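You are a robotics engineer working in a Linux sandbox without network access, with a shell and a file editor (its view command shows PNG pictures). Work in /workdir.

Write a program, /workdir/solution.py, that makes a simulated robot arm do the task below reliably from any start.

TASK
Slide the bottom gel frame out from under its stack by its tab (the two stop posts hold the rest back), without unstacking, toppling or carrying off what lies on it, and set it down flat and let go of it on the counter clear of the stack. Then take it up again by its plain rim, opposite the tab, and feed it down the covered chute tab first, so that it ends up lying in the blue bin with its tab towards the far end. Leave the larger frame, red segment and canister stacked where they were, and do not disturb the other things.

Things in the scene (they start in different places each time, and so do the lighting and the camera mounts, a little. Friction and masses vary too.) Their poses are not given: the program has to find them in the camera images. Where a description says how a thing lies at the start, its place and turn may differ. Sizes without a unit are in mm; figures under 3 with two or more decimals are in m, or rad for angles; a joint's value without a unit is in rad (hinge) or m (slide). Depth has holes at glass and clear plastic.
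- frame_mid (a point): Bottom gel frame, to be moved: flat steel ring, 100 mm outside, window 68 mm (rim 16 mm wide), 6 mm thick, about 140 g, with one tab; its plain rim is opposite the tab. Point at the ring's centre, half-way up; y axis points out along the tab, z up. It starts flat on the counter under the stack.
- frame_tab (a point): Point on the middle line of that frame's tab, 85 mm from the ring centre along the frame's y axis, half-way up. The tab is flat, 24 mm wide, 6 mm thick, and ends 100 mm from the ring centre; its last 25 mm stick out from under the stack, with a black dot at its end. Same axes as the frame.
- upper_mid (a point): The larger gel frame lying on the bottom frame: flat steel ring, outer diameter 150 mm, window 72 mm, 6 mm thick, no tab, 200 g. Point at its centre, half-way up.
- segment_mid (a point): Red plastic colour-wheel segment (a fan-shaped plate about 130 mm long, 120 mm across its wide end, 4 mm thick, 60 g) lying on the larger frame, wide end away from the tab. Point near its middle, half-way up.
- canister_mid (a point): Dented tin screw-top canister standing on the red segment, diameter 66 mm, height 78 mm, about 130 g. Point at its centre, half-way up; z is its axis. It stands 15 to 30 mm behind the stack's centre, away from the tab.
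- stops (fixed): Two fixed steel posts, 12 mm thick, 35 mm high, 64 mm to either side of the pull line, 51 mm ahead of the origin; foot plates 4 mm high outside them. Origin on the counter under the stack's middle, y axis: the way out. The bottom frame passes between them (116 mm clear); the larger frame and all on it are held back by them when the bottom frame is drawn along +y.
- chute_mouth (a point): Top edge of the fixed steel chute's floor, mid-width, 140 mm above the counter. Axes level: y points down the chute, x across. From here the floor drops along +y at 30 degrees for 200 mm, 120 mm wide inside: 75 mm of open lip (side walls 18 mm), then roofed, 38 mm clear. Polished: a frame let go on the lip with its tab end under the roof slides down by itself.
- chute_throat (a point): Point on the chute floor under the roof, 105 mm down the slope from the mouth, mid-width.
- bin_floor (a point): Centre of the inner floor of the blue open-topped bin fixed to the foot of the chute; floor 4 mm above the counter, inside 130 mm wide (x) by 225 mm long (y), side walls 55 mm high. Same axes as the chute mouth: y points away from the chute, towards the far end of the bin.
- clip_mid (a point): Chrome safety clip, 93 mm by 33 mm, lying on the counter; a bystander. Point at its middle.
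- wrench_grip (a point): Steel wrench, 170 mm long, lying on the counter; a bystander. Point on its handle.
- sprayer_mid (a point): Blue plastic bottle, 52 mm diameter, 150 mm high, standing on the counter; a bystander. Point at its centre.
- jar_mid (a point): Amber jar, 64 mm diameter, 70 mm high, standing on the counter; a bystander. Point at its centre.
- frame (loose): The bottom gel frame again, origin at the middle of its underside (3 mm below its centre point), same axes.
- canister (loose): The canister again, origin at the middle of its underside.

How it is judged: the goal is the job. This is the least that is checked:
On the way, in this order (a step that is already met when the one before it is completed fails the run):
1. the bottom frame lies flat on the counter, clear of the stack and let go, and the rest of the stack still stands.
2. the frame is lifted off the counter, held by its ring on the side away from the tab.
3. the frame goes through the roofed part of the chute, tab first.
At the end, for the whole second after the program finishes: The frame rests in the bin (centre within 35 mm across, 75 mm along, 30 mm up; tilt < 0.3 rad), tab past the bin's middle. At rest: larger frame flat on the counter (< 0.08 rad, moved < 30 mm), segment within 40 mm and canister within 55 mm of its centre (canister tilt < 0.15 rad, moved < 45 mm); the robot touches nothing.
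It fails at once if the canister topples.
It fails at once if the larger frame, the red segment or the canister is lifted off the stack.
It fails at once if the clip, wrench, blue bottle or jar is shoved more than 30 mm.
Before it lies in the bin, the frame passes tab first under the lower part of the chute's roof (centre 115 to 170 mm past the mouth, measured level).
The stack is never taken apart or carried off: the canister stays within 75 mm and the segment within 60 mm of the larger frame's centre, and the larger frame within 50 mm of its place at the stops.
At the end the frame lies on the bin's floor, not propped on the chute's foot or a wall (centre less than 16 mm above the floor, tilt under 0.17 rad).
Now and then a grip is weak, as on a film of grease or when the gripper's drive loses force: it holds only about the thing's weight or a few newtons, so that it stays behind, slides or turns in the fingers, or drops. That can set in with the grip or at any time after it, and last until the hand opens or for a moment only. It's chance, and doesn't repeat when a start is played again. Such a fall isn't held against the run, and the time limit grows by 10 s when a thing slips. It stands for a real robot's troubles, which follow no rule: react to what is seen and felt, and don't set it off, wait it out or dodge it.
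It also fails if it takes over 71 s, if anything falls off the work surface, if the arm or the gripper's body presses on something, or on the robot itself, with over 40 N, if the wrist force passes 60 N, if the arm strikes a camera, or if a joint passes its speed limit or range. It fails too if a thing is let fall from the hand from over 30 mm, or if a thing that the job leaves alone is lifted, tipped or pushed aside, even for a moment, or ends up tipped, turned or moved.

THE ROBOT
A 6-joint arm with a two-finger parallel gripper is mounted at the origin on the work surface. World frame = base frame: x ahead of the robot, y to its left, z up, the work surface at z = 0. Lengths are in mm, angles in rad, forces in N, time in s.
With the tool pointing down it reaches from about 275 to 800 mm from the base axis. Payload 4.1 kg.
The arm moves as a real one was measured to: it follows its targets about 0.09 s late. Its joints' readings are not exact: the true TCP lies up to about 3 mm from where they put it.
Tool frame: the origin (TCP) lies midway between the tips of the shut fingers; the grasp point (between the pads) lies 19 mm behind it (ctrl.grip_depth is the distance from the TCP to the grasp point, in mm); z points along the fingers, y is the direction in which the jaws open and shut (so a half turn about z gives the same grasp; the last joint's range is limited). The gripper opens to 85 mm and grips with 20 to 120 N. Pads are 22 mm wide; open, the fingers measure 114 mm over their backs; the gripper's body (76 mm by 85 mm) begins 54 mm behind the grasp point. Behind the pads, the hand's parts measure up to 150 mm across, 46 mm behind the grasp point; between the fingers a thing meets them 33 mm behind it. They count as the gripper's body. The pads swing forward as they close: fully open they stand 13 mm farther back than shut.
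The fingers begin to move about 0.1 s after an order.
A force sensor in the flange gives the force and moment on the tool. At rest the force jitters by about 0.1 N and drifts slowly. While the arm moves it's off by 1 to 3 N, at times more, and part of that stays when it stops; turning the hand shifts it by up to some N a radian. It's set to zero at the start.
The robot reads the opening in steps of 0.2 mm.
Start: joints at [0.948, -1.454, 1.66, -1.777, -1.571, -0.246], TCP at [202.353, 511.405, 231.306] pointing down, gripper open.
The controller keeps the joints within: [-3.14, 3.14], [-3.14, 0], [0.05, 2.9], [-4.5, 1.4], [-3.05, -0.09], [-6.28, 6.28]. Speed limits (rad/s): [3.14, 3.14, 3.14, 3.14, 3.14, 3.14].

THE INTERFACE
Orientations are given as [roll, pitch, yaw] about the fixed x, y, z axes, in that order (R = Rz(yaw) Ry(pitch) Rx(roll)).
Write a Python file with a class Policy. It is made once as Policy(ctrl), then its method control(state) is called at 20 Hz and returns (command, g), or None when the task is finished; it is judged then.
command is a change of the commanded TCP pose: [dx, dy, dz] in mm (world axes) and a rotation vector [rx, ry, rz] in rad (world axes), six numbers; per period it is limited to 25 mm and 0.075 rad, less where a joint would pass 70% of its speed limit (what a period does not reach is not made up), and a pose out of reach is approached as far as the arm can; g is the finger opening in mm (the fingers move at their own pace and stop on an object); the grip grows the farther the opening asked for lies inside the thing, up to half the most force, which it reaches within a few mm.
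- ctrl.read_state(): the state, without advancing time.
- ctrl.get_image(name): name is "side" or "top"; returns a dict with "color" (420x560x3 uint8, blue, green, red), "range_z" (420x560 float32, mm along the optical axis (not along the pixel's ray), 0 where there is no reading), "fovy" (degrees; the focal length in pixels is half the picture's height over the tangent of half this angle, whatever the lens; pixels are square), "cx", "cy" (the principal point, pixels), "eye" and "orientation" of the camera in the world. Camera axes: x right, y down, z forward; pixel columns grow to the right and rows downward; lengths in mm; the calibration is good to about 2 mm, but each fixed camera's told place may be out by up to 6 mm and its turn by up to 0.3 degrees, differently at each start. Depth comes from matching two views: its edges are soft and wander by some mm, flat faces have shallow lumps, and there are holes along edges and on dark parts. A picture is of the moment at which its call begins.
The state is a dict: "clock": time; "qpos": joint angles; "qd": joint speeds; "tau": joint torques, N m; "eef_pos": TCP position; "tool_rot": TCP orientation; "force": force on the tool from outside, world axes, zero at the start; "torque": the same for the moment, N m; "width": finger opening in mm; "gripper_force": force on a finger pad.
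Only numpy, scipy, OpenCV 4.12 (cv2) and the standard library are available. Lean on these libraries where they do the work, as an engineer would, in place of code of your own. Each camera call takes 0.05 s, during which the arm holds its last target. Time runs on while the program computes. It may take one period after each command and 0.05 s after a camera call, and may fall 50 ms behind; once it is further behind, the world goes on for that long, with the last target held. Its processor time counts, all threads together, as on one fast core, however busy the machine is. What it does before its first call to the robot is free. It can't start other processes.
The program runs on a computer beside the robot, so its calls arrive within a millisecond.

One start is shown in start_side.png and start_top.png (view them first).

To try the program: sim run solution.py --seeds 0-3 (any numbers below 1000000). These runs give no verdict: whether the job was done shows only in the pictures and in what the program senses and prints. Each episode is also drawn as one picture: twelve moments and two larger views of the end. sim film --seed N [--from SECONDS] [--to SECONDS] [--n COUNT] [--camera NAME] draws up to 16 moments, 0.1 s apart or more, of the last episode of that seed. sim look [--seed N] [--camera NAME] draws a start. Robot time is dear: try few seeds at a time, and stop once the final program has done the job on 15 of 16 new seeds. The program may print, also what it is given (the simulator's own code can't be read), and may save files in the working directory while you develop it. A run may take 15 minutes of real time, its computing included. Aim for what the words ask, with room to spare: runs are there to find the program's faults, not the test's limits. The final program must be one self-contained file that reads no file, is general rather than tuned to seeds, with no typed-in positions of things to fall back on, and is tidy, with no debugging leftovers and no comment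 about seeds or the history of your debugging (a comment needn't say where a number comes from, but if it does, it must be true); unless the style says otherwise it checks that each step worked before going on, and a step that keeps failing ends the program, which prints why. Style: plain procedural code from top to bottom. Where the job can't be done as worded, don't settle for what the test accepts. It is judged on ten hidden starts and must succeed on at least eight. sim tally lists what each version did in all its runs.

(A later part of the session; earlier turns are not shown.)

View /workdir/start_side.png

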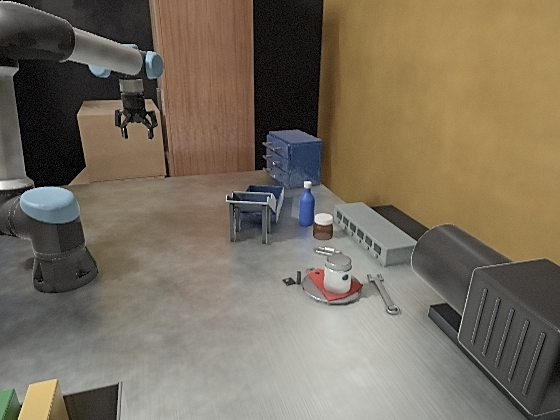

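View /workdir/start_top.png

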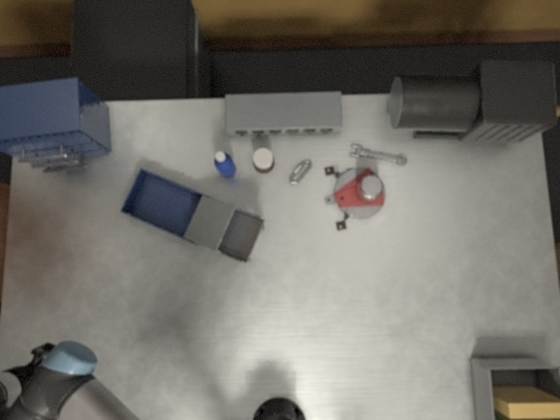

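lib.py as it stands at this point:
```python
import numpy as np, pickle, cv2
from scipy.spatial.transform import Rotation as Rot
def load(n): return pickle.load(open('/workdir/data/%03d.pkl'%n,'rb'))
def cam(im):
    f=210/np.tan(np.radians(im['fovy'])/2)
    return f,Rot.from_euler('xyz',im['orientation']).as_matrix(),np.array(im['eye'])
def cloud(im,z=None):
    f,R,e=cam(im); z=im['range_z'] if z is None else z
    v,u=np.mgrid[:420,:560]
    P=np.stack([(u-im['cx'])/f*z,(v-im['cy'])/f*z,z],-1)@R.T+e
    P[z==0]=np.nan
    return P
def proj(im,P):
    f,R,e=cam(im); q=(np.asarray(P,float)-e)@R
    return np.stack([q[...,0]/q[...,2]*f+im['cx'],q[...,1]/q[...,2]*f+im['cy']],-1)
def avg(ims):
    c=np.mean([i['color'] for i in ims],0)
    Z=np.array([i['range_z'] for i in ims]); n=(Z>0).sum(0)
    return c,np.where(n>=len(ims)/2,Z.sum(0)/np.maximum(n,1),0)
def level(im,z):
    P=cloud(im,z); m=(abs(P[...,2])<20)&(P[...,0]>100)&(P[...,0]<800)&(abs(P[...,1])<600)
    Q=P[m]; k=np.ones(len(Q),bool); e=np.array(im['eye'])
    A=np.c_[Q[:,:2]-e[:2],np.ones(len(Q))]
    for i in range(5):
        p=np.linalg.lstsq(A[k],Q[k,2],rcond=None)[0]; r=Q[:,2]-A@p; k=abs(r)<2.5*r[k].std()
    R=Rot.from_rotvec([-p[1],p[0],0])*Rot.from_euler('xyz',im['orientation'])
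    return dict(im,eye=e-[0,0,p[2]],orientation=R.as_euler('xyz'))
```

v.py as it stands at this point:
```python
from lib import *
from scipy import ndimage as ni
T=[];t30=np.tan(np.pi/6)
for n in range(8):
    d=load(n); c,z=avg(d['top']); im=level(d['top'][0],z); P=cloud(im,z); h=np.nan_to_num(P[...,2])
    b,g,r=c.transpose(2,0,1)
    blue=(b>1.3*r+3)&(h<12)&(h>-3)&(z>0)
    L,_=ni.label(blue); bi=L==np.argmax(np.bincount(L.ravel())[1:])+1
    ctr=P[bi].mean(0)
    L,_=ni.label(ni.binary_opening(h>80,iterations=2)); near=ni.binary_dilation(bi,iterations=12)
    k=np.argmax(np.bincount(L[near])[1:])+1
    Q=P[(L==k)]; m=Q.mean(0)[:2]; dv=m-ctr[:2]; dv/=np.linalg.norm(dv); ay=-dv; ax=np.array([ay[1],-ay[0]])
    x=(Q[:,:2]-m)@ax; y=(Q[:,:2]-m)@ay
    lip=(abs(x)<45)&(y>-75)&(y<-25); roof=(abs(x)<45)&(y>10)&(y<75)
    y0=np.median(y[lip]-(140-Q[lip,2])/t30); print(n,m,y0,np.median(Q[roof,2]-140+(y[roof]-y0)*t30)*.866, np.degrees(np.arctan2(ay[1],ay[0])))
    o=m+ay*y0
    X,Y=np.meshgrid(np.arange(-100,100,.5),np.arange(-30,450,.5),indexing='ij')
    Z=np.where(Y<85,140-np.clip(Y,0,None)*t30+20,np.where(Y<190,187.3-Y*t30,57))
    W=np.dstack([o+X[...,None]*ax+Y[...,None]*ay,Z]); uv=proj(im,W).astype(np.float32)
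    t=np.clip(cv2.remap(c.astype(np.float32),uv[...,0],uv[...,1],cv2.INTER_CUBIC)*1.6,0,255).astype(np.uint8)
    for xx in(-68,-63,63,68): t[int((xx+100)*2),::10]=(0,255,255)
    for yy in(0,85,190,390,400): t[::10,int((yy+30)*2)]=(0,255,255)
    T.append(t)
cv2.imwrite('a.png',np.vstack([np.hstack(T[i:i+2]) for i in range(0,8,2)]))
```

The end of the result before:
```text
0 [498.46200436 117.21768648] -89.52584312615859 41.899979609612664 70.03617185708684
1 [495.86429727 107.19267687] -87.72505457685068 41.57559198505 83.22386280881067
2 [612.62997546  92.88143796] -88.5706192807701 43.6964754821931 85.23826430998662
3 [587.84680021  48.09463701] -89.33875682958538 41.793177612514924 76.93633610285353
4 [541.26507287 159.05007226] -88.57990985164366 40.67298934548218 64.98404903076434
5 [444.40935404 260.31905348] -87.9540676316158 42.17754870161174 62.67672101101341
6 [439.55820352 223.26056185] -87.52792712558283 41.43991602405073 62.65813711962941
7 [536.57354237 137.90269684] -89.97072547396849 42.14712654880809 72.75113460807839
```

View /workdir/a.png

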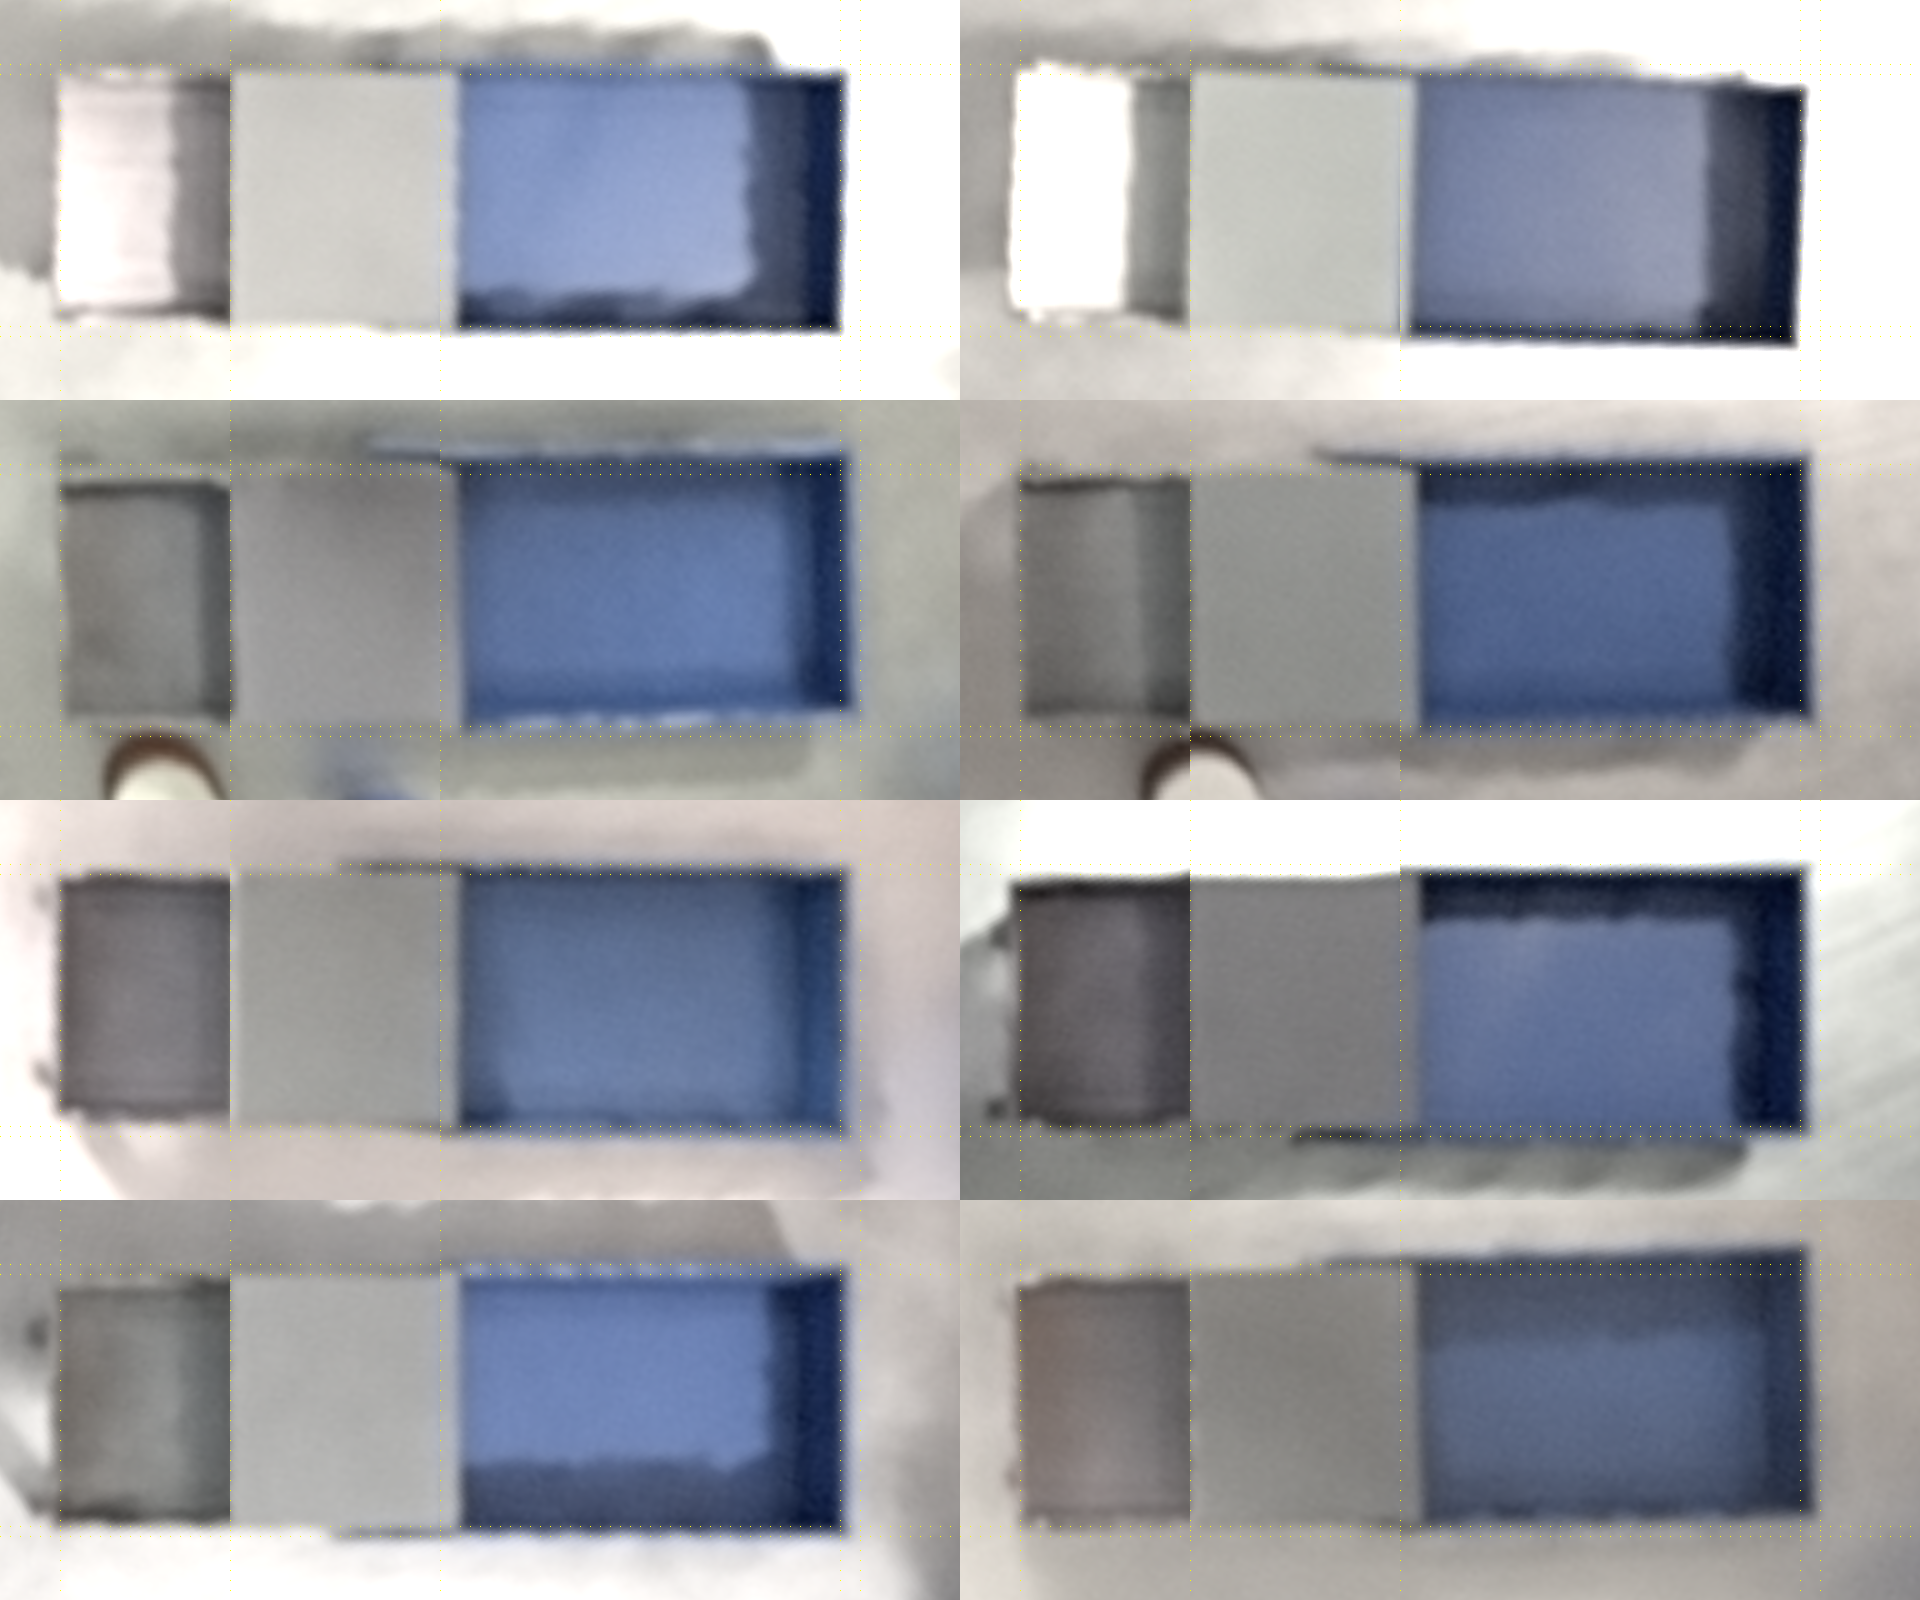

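```bash
cd /workdir; cat > p_head.py <<'E'
"""Draw the bottom gel frame from under its stack and feed it down the chute into the bin.

Lengths are in mm, angles in rad, forces in N. A planar pose is (x, y, heading), the heading being
the direction of the thing's own y axis. The job is the generator `job` at the end of the file;
every `yield` hands one command to the robot and gets the next state back.
"""
from types import SimpleNamespace

import cv2
import numpy as np
from scipy import ndimage, optimize
from scipy.spatial.transform import Rotation

PERIOD = 0.05
UP = np.array([0.0, 0.0, 1.0])

# The frame, in its own axes.
RING_OUTER, RING_INNER, THICKNESS = 50.0, 34.0, 6.0
RIM_MID = (RING_OUTER + RING_INNER) / 2
TAB_END, TAB_WIDTH, TAB_DOT = 100.0, 24.0, 92.0

# The stack and the stops, in the stops' axes.
STACK_RADIUS = 75.0
POST_X, POST_Y, POST_RADIUS = 64.0, 51.0, 6.0
PLATE_X, PLATE_Y, PLATE_SIZE = 83.0, 66.0, 26.0

# The chute and the bin, in the axes of the chute's mouth.
MOUTH_HEIGHT, SLOPE, ROOF_TOP = 140.0, np.radians(30), 42.0
BIN_MID, BIN_HALF_WIDTH, BIN_WALL, BIN_FLOOR = 272.0, 68.0, 57.0, 4.0


class Failure(Exception):
    """A step that cannot be completed; the message says why."""


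# ---------------------------------------------------------------- geometry

def place(pose, x, y, z=0.0):
    """World points for coordinates given in the axes of a planar pose."""
    c, s = np.cos(pose[2]), np.sin(pose[2])
    x, y, z = np.broadcast_arrays(x, y, z)
    return np.stack([pose[0] + x * s + y * c, pose[1] - x * c + y * s, z], axis=-1).astype(float)


def local(pose, points):
    """The x and y of world points in the axes of a planar pose."""
    c, s = np.cos(pose[2]), np.sin(pose[2])
    dx, dy = points[..., 0] - pose[0], points[..., 1] - pose[1]
    return dx * s - dy * c, dx * c + dy * s


def direction(heading):
    return np.array([np.cos(heading), np.sin(heading), 0.0])


def bearing(vector):
    return np.arctan2(vector[1], vector[0])


def wrap(angle):
    return (angle + np.pi) % (2 * np.pi) - np.pi


def grid(x_from, x_to, y_from, y_to, step):
    return np.meshgrid(np.arange(x_from, x_to + step / 2, step), np.arange(y_from, y_to + step / 2, step),
                       indexing="ij")


# ---------------------------------------------------------------- camera

def photograph(ctrl, count):
    """Colour and depth from the top camera, averaged over several shots; depth holes are NaN."""
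    shots = [ctrl.get_image("top") for _ in range(count)]
    colour = np.mean([shot["color"] for shot in shots], axis=0, dtype=np.float32)
    depths = np.array([shot["range_z"] for shot in shots])
    readings = (depths > 0).sum(axis=0)
    depth = np.where(2 * readings >= count, depths.sum(axis=0) / np.maximum(readings, 1), np.nan)
    return colour, depth, shots[0]


def point_cloud(camera, depth):
    rows, cols = np.indices(depth.shape)
    rays = np.dstack([(cols - camera.cx) / camera.focal, (rows - camera.cy) / camera.focal, np.ones(depth.shape)])
    return (rays * depth[..., None]) @ camera.axes.T + camera.eye


def levelled_camera(shot, depth):
    """The camera model, with its tilt and height corrected so that the counter lies at z = 0."""
    camera = SimpleNamespace(focal=depth.shape[0] / 2 / np.tan(np.radians(shot["fovy"]) / 2),
                             cx=shot["cx"], cy=shot["cy"], eye=np.array(shot["eye"], float),
                             axes=Rotation.from_euler("xyz", shot["orientation"]).as_matrix())
    points = point_cloud(camera, depth)[::3, ::3].reshape(-1, 3)
    points = points[np.abs(points[:, 2]) < 20]
    design = np.column_stack([points[:, :2] - camera.eye[:2], np.ones(len(points))])
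    keep = np.ones(len(points), bool)
    for _ in range(5):
        plane = np.linalg.lstsq(design[keep], points[keep, 2], rcond=None)[0]
        error = points[:, 2] - design @ plane
        keep = np.abs(error) < 2.5 * error[keep].std()
    camera.axes = Rotation.from_rotvec([-plane[1], plane[0], 0]).as_matrix() @ camera.axes
    camera.eye[2] -= plane[2]
    return camera


def sample(camera, image, points):
    """The values of a one-channel image where it shows the given 2-D array of world points."""
    seen = (points - camera.eye) @ camera.axes
    cols = (camera.cx + camera.focal * seen[..., 0] / seen[..., 2]).astype(np.float32)
    rows = (camera.cy + camera.focal * seen[..., 1] / seen[..., 2]).astype(np.float32)
    return cv2.remap(image.astype(np.float32), cols, rows, cv2.INTER_CUBIC, borderMode=cv2.BORDER_REPLICATE)


def brightness(colour):
    return np.log(colour.mean(axis=2) + 8)


def largest_blob(mask, what):
    labels, count = ndimage.label(mask)
    if count == 0:
        raise Failure(f"cannot see {what}")
    return labels == 1 + np.argmax(np.bincount(labels.ravel())[1:])


def correlation(a, b):
    a, b = a - a.mean(), b - b.mean()
    return float((a * b).sum() / np.sqrt((a * a).sum() * (b * b).sum() + 1e-12))


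def refine_pose(score, pose):
    """The planar pose near the given one with the highest score."""
    simplex = pose + np.vstack([np.zeros(3), np.diag([2.0, 2.0, 0.03])])
    best = optimize.minimize(lambda p: -score(p), pose, method="Nelder-Mead",
                             options={"initial_simplex": simplex, "xatol": 0.05, "fatol": 1e-4})
    return best.x, -best.fun


# ---------------------------------------------------------------- finding things

def find_segment(colour, cloud):
    """Middle of the visible part of the red segment."""
    blue, green, red = np.moveaxis(colour, 2, 0)
    mask = (red > 1.35 * green + 5) & (red > 1.35 * blue + 5) & (np.abs(cloud[..., 2] - 14) < 10)
    return cloud[largest_blob(mask, "the red segment")].mean(axis=0)


def find_stops(camera, colour, cloud):
    """Pose of the stops, from their two dark foot plates with a bright bolt in the middle."""
    light = brightness(colour)
    x, y = grid(-19, 19, -19, 19, 1.0)
    plate = (np.maximum(np.abs(x), np.abs(y)) < PLATE_SIZE / 2) - 0.7 * (np.hypot(x, y) < 5)
    plate = -ndimage.gaussian_filter(plate, 2.0)

    def score(pose):
        return min(correlation(sample(camera, light, place(pose, x + side * PLATE_X, y + PLATE_Y, 4.0)), plate)
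                   for side in (-1, 1))

    # Coarse search: the best plate-like pair of spots, the right distance apart, around the segment.
    segment = find_segment(colour, cloud)
    area = place((*segment[:2], 0.0), *grid(-170, 170, -170, 170, 1.0), 4.0)
    round_plate = -ndimage.gaussian_filter((np.hypot(x, y) < PLATE_SIZE * 0.56) - 0.7 * (np.hypot(x, y) < 5), 2.0)
    response = cv2.matchTemplate(sample(camera, light, area), round_plate.astype(np.float32), cv2.TM_CCOEFF_NORMED)
    spots = area[19:-19, 19:-19][(response == ndimage.maximum_filter(response, 15)) & (response > 0.4)]
    poses = []
    for left in spots:
        for right in spots:
            heading = bearing(right - left) + np.pi / 2
            origin = (left + right) / 2 - PLATE_Y * direction(heading)
            if abs(np.linalg.norm(right - left) - 2 * PLATE_X) < 8 and np.linalg.norm((origin - segment)[:2]) < 45:
                poses.append(np.array([*origin[:2], heading]))
    if not poses:
        raise Failure("cannot see the foot plates of the stops")
    return refine_pose(score, max(poses, key=score))[0]


def find_dot(camera, colour, near, reach):
    """The tab's black dot within `reach` of an expected point, or None."""
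    area = place((*near[:2], 0.0), *grid(-reach - 15, reach + 15, -reach - 15, reach + 15, 0.5), THICKNESS)
    light = cv2.GaussianBlur(sample(camera, brightness(colour), area), (0, 0), 2)
    # A dark dot curves upward in every direction, which an edge or a shadow line does not.
    xx, yy, xy = (ndimage.gaussian_filter(light, 4, order=order) for order in ((2, 0), (0, 2), (1, 1)))
    curvature = (xx + yy) / 2 - np.hypot((xx - yy) / 2, xy)
    curvature[np.linalg.norm(area[..., :2] - near[:2], axis=-1) > reach] = 0
    best = np.unravel_index(np.argmax(curvature), curvature.shape)
    DBG.append(round(float(curvature[best]), 4))
    return area[best] if curvature[best] > 0.0015 else None


def find_chute(camera, colour, cloud):
    """Pose of the chute's mouth, from the sloping faces in depth and the blue bin's outline in colour."""
    height = cloud[..., 2]
    blueness = (colour[..., 0] - colour[..., 2]) / (colour.sum(axis=2) + 30)
    counter = np.median(blueness[np.abs(height) < 3])
    bin_floor = largest_blob((blueness > counter + 0.06) & (np.abs(height - BIN_FLOOR) < 8), "the blue bin")
    labels, _ = ndimage.label(ndimage.binary_opening(height > 80, iterations=2))
    beside = labels[ndimage.binary_dilation(bin_floor, iterations=12)]
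    if not beside.any():
        raise Failure("cannot see the chute")
    points = cloud[labels == np.argmax(np.bincount(beside[beside > 0]))]
    heading = bearing(cloud[bin_floor].mean(axis=0) - points.mean(axis=0))
    pose = np.array([*(points.mean(axis=0) - 88 * direction(heading))[:2], heading])

    for _ in range(3):
        # Along the chute: the heights of the lip and of the roof. Across it: the middle of those faces.
        x, y = local(pose, points)
        above_floor = points[:, 2] - MOUTH_HEIGHT + y * np.tan(SLOPE)
        error = above_floor - np.where(y > 85, ROOF_TOP / np.cos(SLOPE), 0)
        faces = ((y > 10) & (y < 65)) | ((y > 100) & (y < 170))
        along = np.median(error[faces & (np.abs(x) < 45)]) / np.tan(SLOPE)
        on_faces = faces & (error > -8)
        near_end = place(pose, np.mean(np.percentile(x[on_faces], [4, 96])), y[on_faces].mean())

        # The bin's outline is the top of a wall, or its foot on a side that faces the camera.
        across, stations = grid(-16, 16, BIN_MID - 40, BIN_MID + 90, 0.5)
        edges = []
        for side in (-1, 1):
            z = 0.0 if side * local(pose, camera.eye)[0] > BIN_HALF_WIDTH else BIN_WALL
            profile = sample(camera, blueness, place(pose, side * (BIN_HALF_WIDTH + across), stations, z))
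            edges.append(across[np.argmin(np.gradient(profile.mean(axis=1))), 0])
        far_end = place(pose, (edges[1] - edges[0]) / 2, stations.mean())

        heading = bearing(far_end - near_end)
        pose = np.array([*(near_end - (y[on_faces].mean() - along) * direction(heading))[:2], heading])
    DBG.append((edges, along))
    if np.std(error[faces & (np.abs(x) < 45)]) > 4:
        raise Failure("what stands beside the bin does not have the chute's shape")
    return pose
DBG=[]
E
cat > v.py <<'E'
import lib,time
from p_head import *
T=[];S=[]
class C:
    def __init__(s,d): s.d=d['top']; s.i=0
    def get_image(s,n): s.i+=1; return s.d[s.i%6]
for n in range(8):
    d=lib.load(n); t=time.process_time(); DBG.clear()
    c,z,sh=photograph(C(d),6); cam=levelled_camera(sh,z); P=point_cloud(cam,z)
    st=find_stops(cam,c,P); dot=find_dot(cam,c,place(st,0,TAB_DOT),14); ch=find_chute(cam,c,P)
    print(n,st.round(2),np.round(local(st,dot),1),ch.round(2),DBG,np.round(local(st,ch)),round(time.process_time()-t,2))
    X,Y=grid(-100,100,-30,450,.5); t30=.577
    Z=np.where(Y<85,140-np.clip(Y,0,None)*t30+20,np.where(Y<190,187.3-Y*t30,57))
    t=np.clip(np.dstack([sample(cam,c[...,k],place(ch,X,Y,Z)) for k in range(3)])*1.6,0,255).astype(np.uint8)
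    for xx in(-68,-63,63,68): t[int((xx+100)*2),::5]=(0,255,255)
    for yy in(0,85,190,390,400): t[::10,int((yy+30)*2)]=(0,255,255)
    T.append(t)
    X,Y=grid(-110,110,-100,140,.5)
    t=np.clip(np.dstack([sample(cam,c[...,k],place(st,X,Y,np.where(np.hypot(X,Y)<80,11,5))) for k in range(3)])*1.3,0,255).astype(np.uint8)
    cv2.circle(t,(200,220),150,(0,255,0),1)
    for s in(-1,1): cv2.circle(t,(int(200+2*POST_Y),int(220+s*2*POST_X)),12,(0,255,0),1);cv2.rectangle(t,(int(200+2*PLATE_Y-26),int(220+s*2*PLATE_X-26)),(int(200+2*PLATE_Y+26),int(220+s*2*PLATE_X+26)),(0,255,0),1)
    t[220,::6]=(0,255,0); t[::6,400]=(0,255,0)
    S.append(t)
cv2.imwrite('a.png',np.vstack([np.hstack(T[i:i+2]) for i in range(0,8,2)]))
cv2.imwrite('b.png',np.vstack([np.hstack(S[i:i+4]) for i in range(0,8,4)]))
E
python3 v.py
```

View /workdir/a.png

View /workdir/b.png

```text
0 [ 392.52 -263.84    1.66] [ 1.6 86.8] [468.2   33.19   1.23] [0.0039, ([np.float64(-3.5), np.float64(-3.0)], np.float64(-0.020031650702995556))] [101. 289.] 0.09
1 [ 508.32 -409.74    1.22] [ 4.7 87.9] [483.77  19.78   1.43] [0.0034, ([np.float64(-3.0), np.float64(-3.0)], np.float64(0.0164515673001168))] [-171.  395.] 0.08
2 [ 579.46 -372.57    1.88] [-0.1 86.8] [609.22   6.59   1.51] [0.0031, ([np.float64(-7.0), np.float64(-8.0)], np.float64(-0.07887124799846))] [142. 353.] 0.07
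3 [ 469.73 -314.76    1.23] [-0.6 87.6] [569.59 -39.03   1.36] [0.004, ([np.float64(-6.5), np.float64(-6.5)], np.float64(0.002861899314203525))] [  3. 293.] 0.07
4 [ 560.63 -248.78    1.44] [ 2.9 85.8] [503.98  78.18   1.13] [0.0034, ([np.float64(-3.0), np.float64(-3.0)], np.float64(0.00018998337903620885))] [-100.  316.] 0.08
5 [ 544.1  -301.      1.43] [ 2.8 86.3] [403.98 182.48   1.08] [0.0031, ([np.float64(-2.0), np.float64(-2.5)], np.float64(-0.00779140666655915))] [-206.  459.] 0.08
6 [ 427.27 -286.31    1.42] [-3.9 87.9] [400.43 144.55   1.09] [0.0036, ([np.float64(-5.5), np.float64(-5.5)], np.float64(-0.012959617373207055))] [-92. 422.] 0.08
7 [ 458.95 -271.23    1.58] [ 3.4 87.5] [514.1   51.53   1.3 ] [0.0025, ([np.float64(-3.0), np.float64(-3.0)], np.float64(9.734873036814527e-05))] [ 59. 322.] 0.07
```

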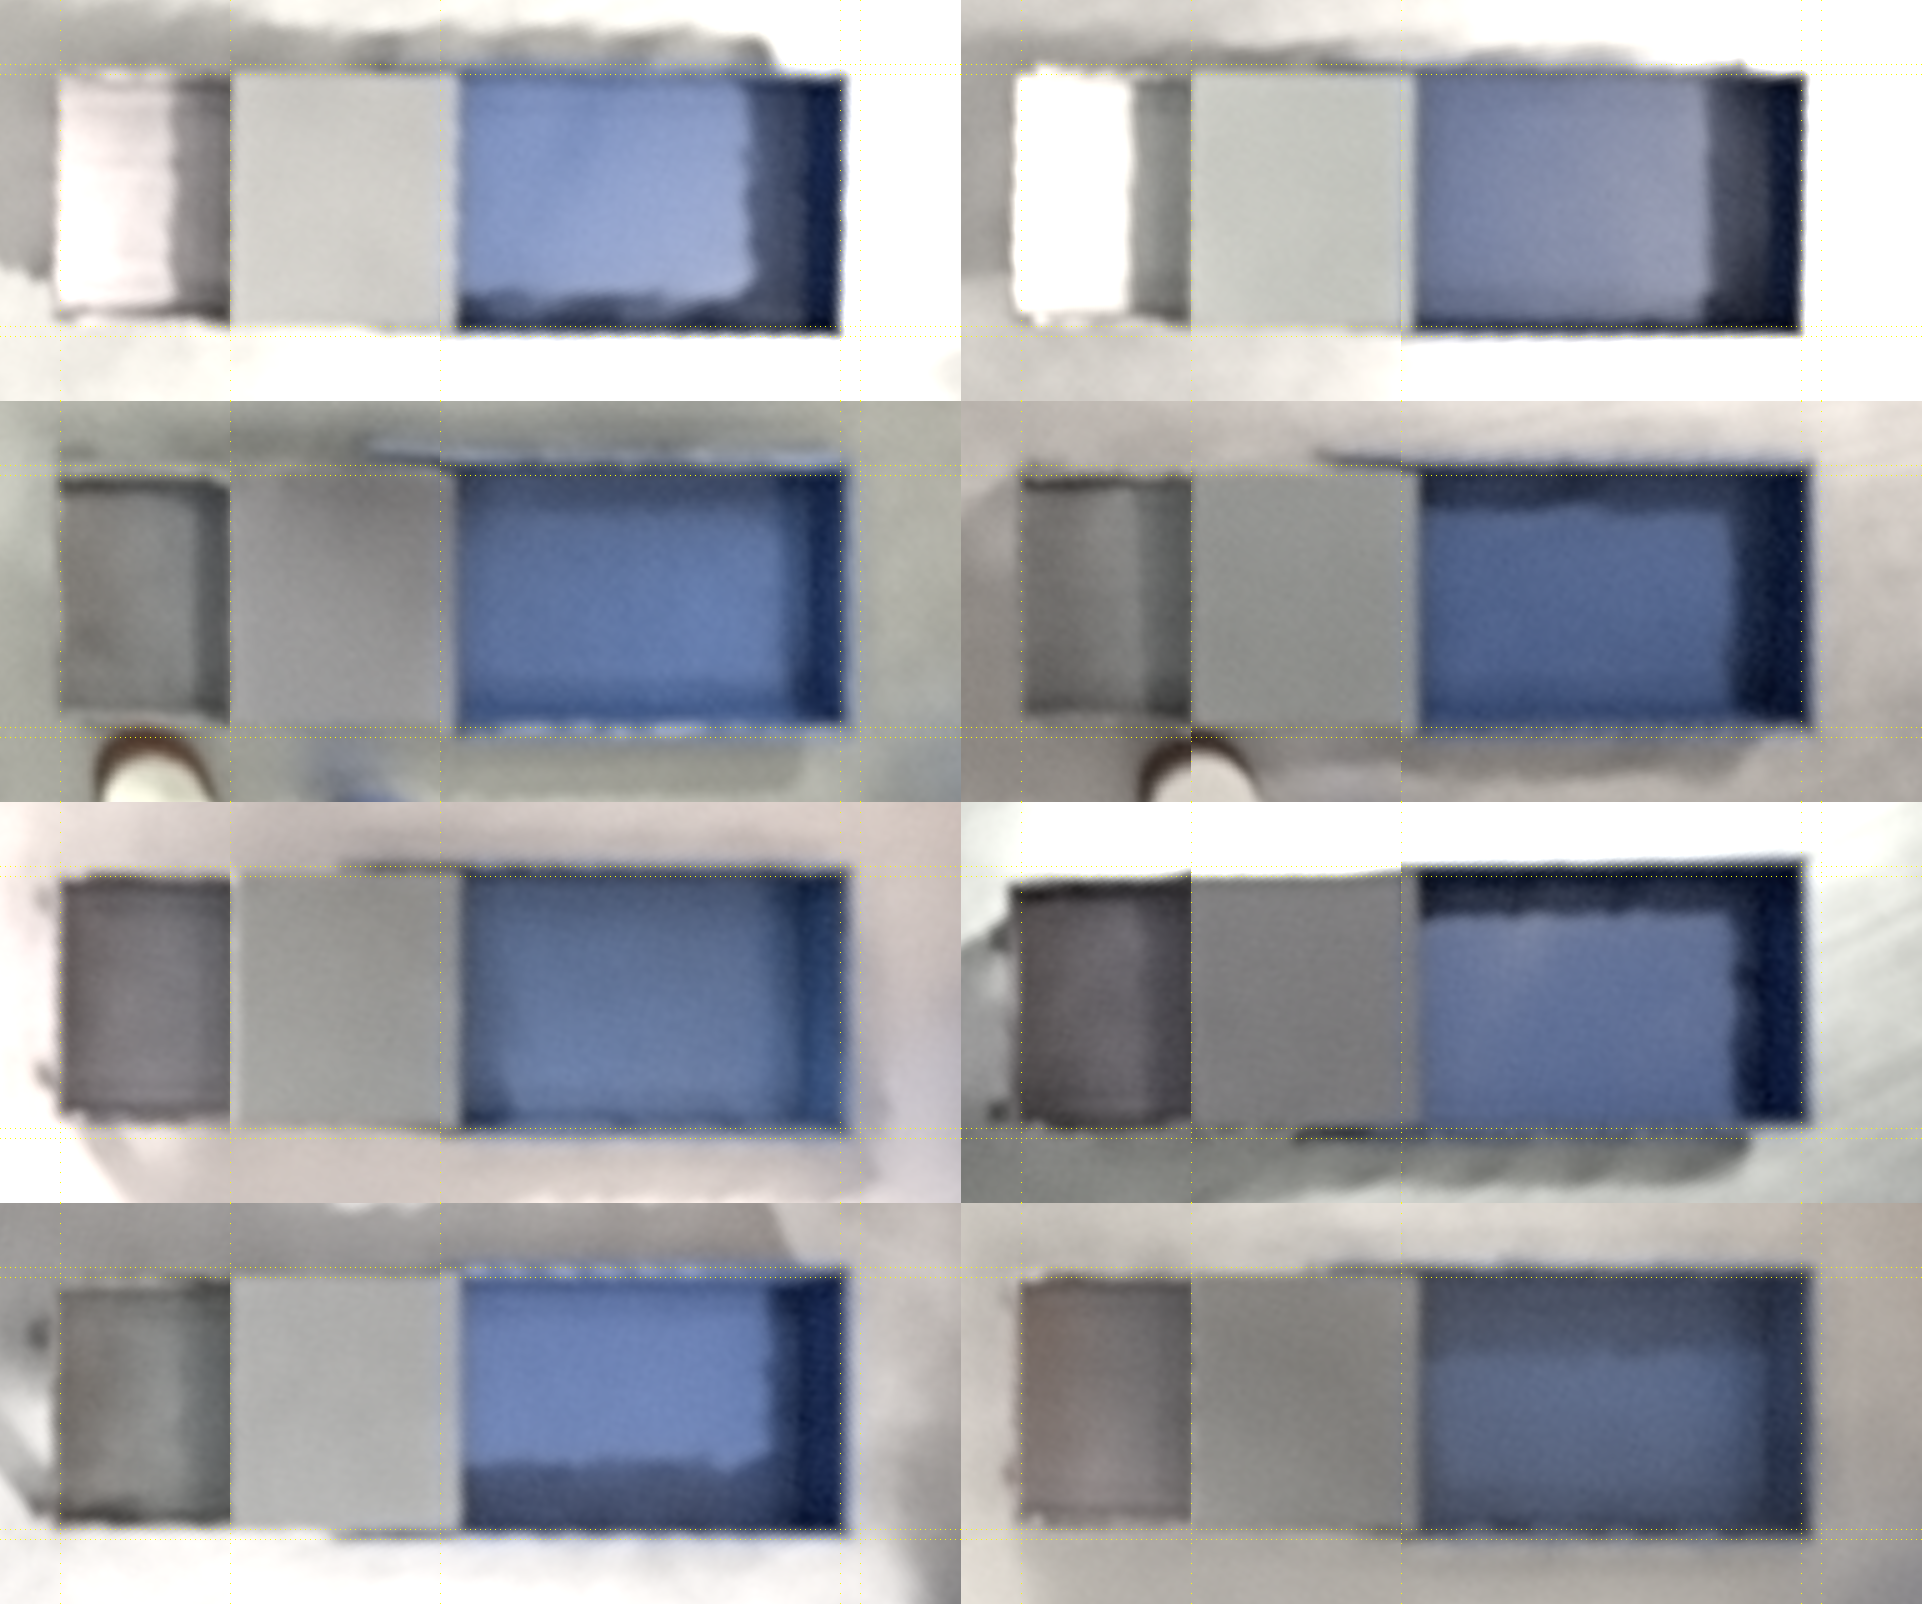

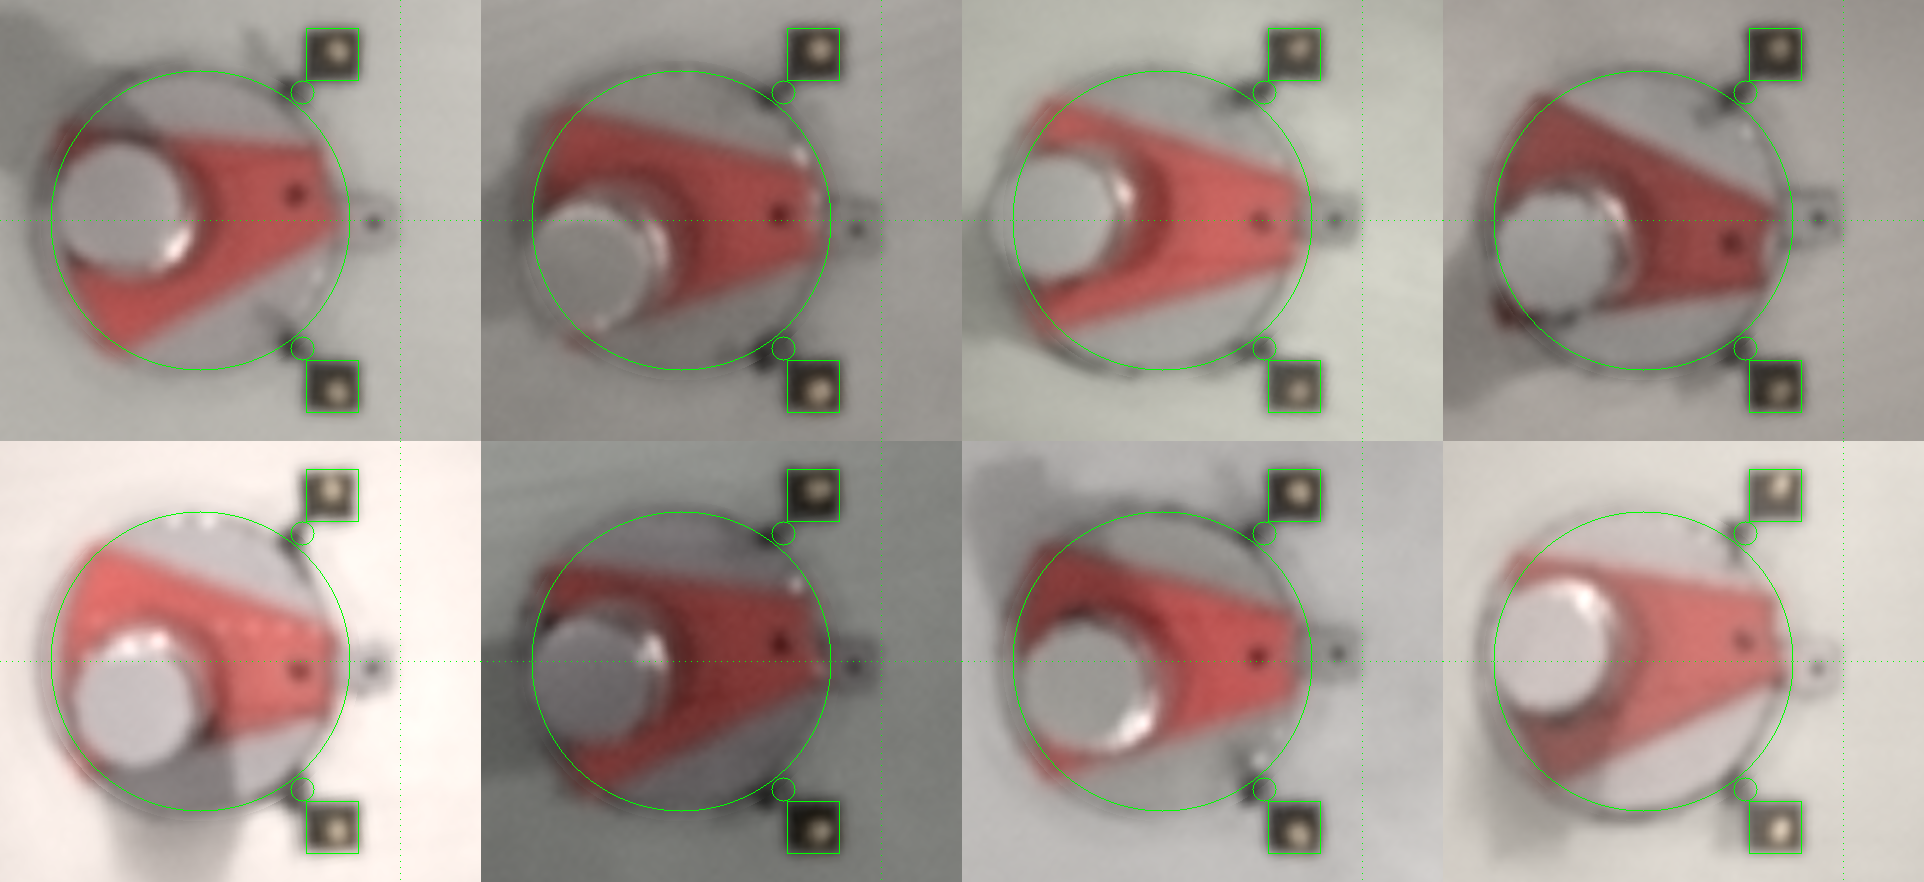

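```bash
cd /workdir; python3 - <<'E'
s=open('p_head.py').read()
s=s.replace("83.0, 66.0, 26.0","83.0, 70.0, 26.0").replace("272.0, 68.0, 57.0","272.0, 65.0, 57.0").replace("100.0, 24.0, 92.0","100.0, 24.0, 90.0")
a=s.index("        # The bin's outline is the top"); b=s.index("        heading = bearing(far_end")
s=s[:a]+'''        # The heading: the top of the bin's wall on the side that faces away from the camera.
        side = -1 if local(pose, camera.eye)[0] > 0 else 1
        across, stations = grid(-16, 16, BIN_MID - 40, BIN_MID + 90, 0.5)
        profile = sample(camera, blueness, place(pose, side * (BIN_HALF_WIDTH + across), stations, BIN_WALL))
        far_end = place(pose, side * across[np.argmin(np.gradient(profile.mean(axis=1))), 0], stations.mean())

'''+s[b:]
s=s.replace("    DBG.append((edges, along))\n","")
s=s.replace('''- 0.7 * (np.hypot(x, y) < 5)
    plate = -nd''','''- 0.7 * (np.hypot(x - 2, y - 2) < 5)
    plate = -nd''').replace("place(pose, x + side * PLATE_X,","place(pose, side * (x + PLATE_X),")
open('p_head.py','w').write(s)
E
python3 v.py
cat > exp_tail.py <<'E'

def hand(jaw_heading):
    y=direction(jaw_heading); z=-UP
    return Rotation.from_matrix(np.column_stack([np.cross(y,z),y,z]))
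def step(r,p,R):
    cmd=np.r_[p-r.p,(R*r.R.inv()).as_rotvec()]; r.p,r.R=np.array(p),R
    r.s=yield cmd,r.g
def move(r,p,R=None,v=300):
    R=R or r.R; p0,R0=r.p,r.R; rv=(R*R0.inv()).as_rotvec()
    n=int(max(np.linalg.norm(p-p0)/v,np.linalg.norm(rv)/.9,.25)*1.57/PERIOD)+1
    for i in range(1,n+1):
        u=(1-np.cos(np.pi*i/n))/2
        yield from step(r,p0+u*(p-p0),Rotation.from_rotvec(u*rv)*R0)
def wait(r,t):
    for _ in range(round(t/PERIOD)): yield from step(r,r.p,r.R)
def touch(r,d,v=10,show=True):
    yield from wait(r,.3); f0=r.s['force'].copy(); L=[]
    for i in range(80):
        yield from step(r,r.p+d*v*PERIOD,r.R)
        f=-(r.s['force']-f0)@d; L.append((r.p@d,r.s['eef_pos']@d,f,r.s['width']))
        if f>4: break
    for i in range(5):
        yield from step(r,r.p,r.R); L.append((r.p@d,r.s['eef_pos']@d,-(r.s['force']-f0)@d,r.s['width']))
    p=r.s['eef_pos'].copy()
    if show: print(np.round(L[-10:],2).T, 'noise',np.abs(np.array(L)[:-9,2]).max().round(2) if len(L)>9 else 0)
    print('touch',p.round(2),r.s['width'],round(L[-1][2],1))
    yield from move(r,r.p-d*4)
    return p
def job(ctrl,s):
    np.set_printoptions(linewidth=200,suppress=True)
    r=SimpleNamespace(s=s,p=s['eef_pos'].copy(),R=Rotation.from_euler('xyz',s['tool_rot']),g=44)
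    c,z,sh=photograph(ctrl,6); cam=levelled_camera(sh,z); P=point_cloud(cam,z); st=find_stops(cam,c,P)
    R=hand(st[2]-np.pi/2)
    yield from move(r,place(st,0,140,200),R); yield from move(r,place(st,0,140,12))
    for g in(44,60,34,24,17,0):
        r.g=g; yield from wait(r,.4)
        yield from touch(r,-UP,show=g in(44,0))
    r.g=44
    yield from move(r,place(st,0,140,60)); yield from move(r,place(st,-64,51,60)); yield from move(r,place(st,-64,51,25))
    ax=direction(st[2]-np.pi/2); ay=direction(st[2])
    a=yield from touch(r,ax); yield from move(r,place(st,-64,51,25)); b=yield from touch(r,-ax); print(local(st,a),local(st,b))
    yield from move(r,place(st,(local(st,a)[0]+local(st,b)[0])/2,51,25))
    x=local(st,r.p)[0]
    yield from move(r,place(st,x,85,25)); r.g=0; yield from wait(r,.6)
    a=yield from touch(r,-ay); print(local(st,a))
    yield from move(r,place(st,x,85,60)); r.g=44; yield from move(r,place(st,x,51,60),hand(st[2]+np.pi)); yield from move(r,place(st,x,51,25))
    a=yield from touch(r,-ay,show=False); print(local(st,a))
class Policy:
    def __init__(s,c): s.c=c; s.j=None
    def control(s,st):
        try:
            if s.j is None: s.j=job(s.c,st); return next(s.j)
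            return s.j.send(st)
        except StopIteration: return None
E
cat p_head.py exp_tail.py > exp.py; sim run exp.py --seeds 2-3
```

```text
0 [ 392.79 -267.99    1.66] [ 1.6 90.9] [468.41  33.11   1.23] [0.0038] [102. 293.] 0.11
1 [ 506.48 -413.54    1.22] [ 5.  92.4] [483.94  19.76   1.43] [0.0033] [-170.  399.] 0.08
2 [ 580.75 -376.53    1.88] [-0.3 90.6] [610.64   6.7    1.53] [0.0031] [143. 357.] 0.07
3 [ 467.83 -317.97    1.23] [-0.5 91.4] [570.57 -39.18   1.37] [0.004] [  3. 297.] 0.07
4 [ 561.   -254.75    1.45] [ 3.8 92. ] [503.98  78.18   1.13] [0.0034] [-95. 324.] 0.07
5 [ 543.28 -305.44    1.44] [ 2.9 90.9] [404.27 182.33   1.08] [0.0032] [-204.  464.] 0.08
6 [ 426.5  -290.66    1.42] [-3.9 92.4] [399.43 144.98   1.08] [0.0036] [-93. 426.] 0.07
7 [ 458.96 -275.91    1.59] [ 4.  91.9] [514.1   51.53   1.3 ] [0.0025] [ 60. 327.] 0.07
seed 2: ran (35.8 s)
  peaks (forces smoothed over 0.04 s; joint_speed as a share of its limit): {'wrist_N': 24.39, 'joint_speed': 0.27}
  printed:
    [[-0.5   0.    0.5   1.    1.5   1.5   1.5   1.5   1.5   1.5 ]
     [-1.31 -0.81 -0.3   0.18  0.7   0.84  0.85  0.85  0.85  0.84]
     [-0.51 -0.6  -0.33 -0.38  4.21 11.51 11.89 11.54 11.55 11.22]
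     [44.03 44.03 44.03 44.03 44.03 44.03 44.03 44.03 44.03 44.03]] noise 0.51
    touch [ 554.85 -282.17   -0.84] 44.03 11.2
    touch [ 554.84 -282.18   -3.86] 60.010000000000005 11.7
    touch [ 555.48 -282.59    0.2 ] 34.17000000000001 16.6
    touch [ 554.87 -282.2     1.08] 23.970000000000002 20.4
    touch [ 554.85 -282.18    1.39] 17.0 16.6
    [[-2.5  -2.   -1.5  -1.   -0.5  -0.5  -0.5  -0.5  -0.5  -0.5 ]
     [-3.32 -2.83 -2.31 -1.81 -1.32 -1.2  -1.22 -1.22 -1.23 -1.24]
     [-0.04  0.09  0.06 -0.43  8.38 14.81 14.4  13.86 13.65 13.58]
     [ 0.    0.    0.    0.    0.   -0.   -0.   -0.   -0.   -0.  ]] noise 0.22
    touch [ 554.8  -282.15    1.24] -0.0 13.6
    [[568.42 568.92 569.42 569.92 570.42 570.42 570.42 570.42 570.42 570.42]
     [567.64 568.14 568.65 569.14 569.54 569.7  569.77 569.75 569.75 569.75]
     [  0.27   0.59   0.35   0.23   4.34   7.78   8.62   8.82   8.88   8.86]
     [ 44.03  44.03  44.03  44.03  44.03  44.03  44.03  44.03  44.03  44.03]] noise 0.73
    touch [ 478.82 -349.09   24.8 ] 44.03 8.9
    [[-537.92 -537.42 -536.92 -536.42 -535.92 -535.92 -535.92 -535.92 -535.92 -535.92]
     [-538.71 -538.21 -537.71 -537.23 -536.99 -536.83 -536.78 -536.78 -536.77 -536.77]
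     [  -0.64   -0.45   -0.71    0.89    5.84    9.89   10.78   11.28   11.27   11.14]
     [  44.03   44.03   44.03   44.03   44.03   44.03   44.03   44.03   44.03   44.03]] noise 0.72
    touch [ 447.88 -337.68   25.29] 44.03 11.1
    (np.float64(-48.16726747878622), np.float64(50.977875947439045)) (np.float64(-81.14547839299803), np.float64(51.03085163925056))
    [[144.31 144.81 145.31 145.81 146.31 146.31 146.31 146.31 146.31 146.31]
     [143.52 144.02 144.52 144.97 145.09 145.21 145.2  145.22 145.22 145.21]
     [ -0.46  -0.72  -0.76   2.86   6.42   9.9   10.31  10.11   9.98  10.08]
     [  0.     0.     0.     0.     0.     0.     0.     0.     0.     0.  ]] noise 1.4
    touch [ 469.44 -326.87   24.96] 0.0 10.1
    (np.float64(-64.62092030409805), np.float64(68.60350914898883))
    touch [ 458.04 -357.99   24.92] 44.03 8.7
    (np.float64(-64.60466198895949), np.float64(35.46109507422149))
seed 3: stopped at 10.47 s: the force at the wrist passed 60 N (10.47 s)
  peaks (forces smoothed over 0.04 s; joint_speed as a share of its limit): {'wrist_N': 60.65, 'joint_speed': 0.36}
  printed:
    [[ 0.    0.5   1.    1.5   2.    2.    2.    2.    2.    2.  ]
     [-0.79 -0.29  0.23  0.71  1.2   1.39  1.4   1.4   1.4   1.38]
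     [ 1.33  1.1   0.85  0.54  7.65 32.21 34.02 32.87 32.1  31.69]
     [44.03 44.03 44.03 44.03 44.03 44.03 44.03 44.03 44.03 44.03]] noise 1.38
    touch [ 380.77 -128.61   -1.38] 44.03 31.7
    touch [ 380.79 -128.61   -4.42] 60.010000000000005 28.7
seed 2 drawn, picture: /workdir/pics/film_10_2.png
seed 3 drawn, picture: /workdir/pics/film_10_3.png
2 run
```

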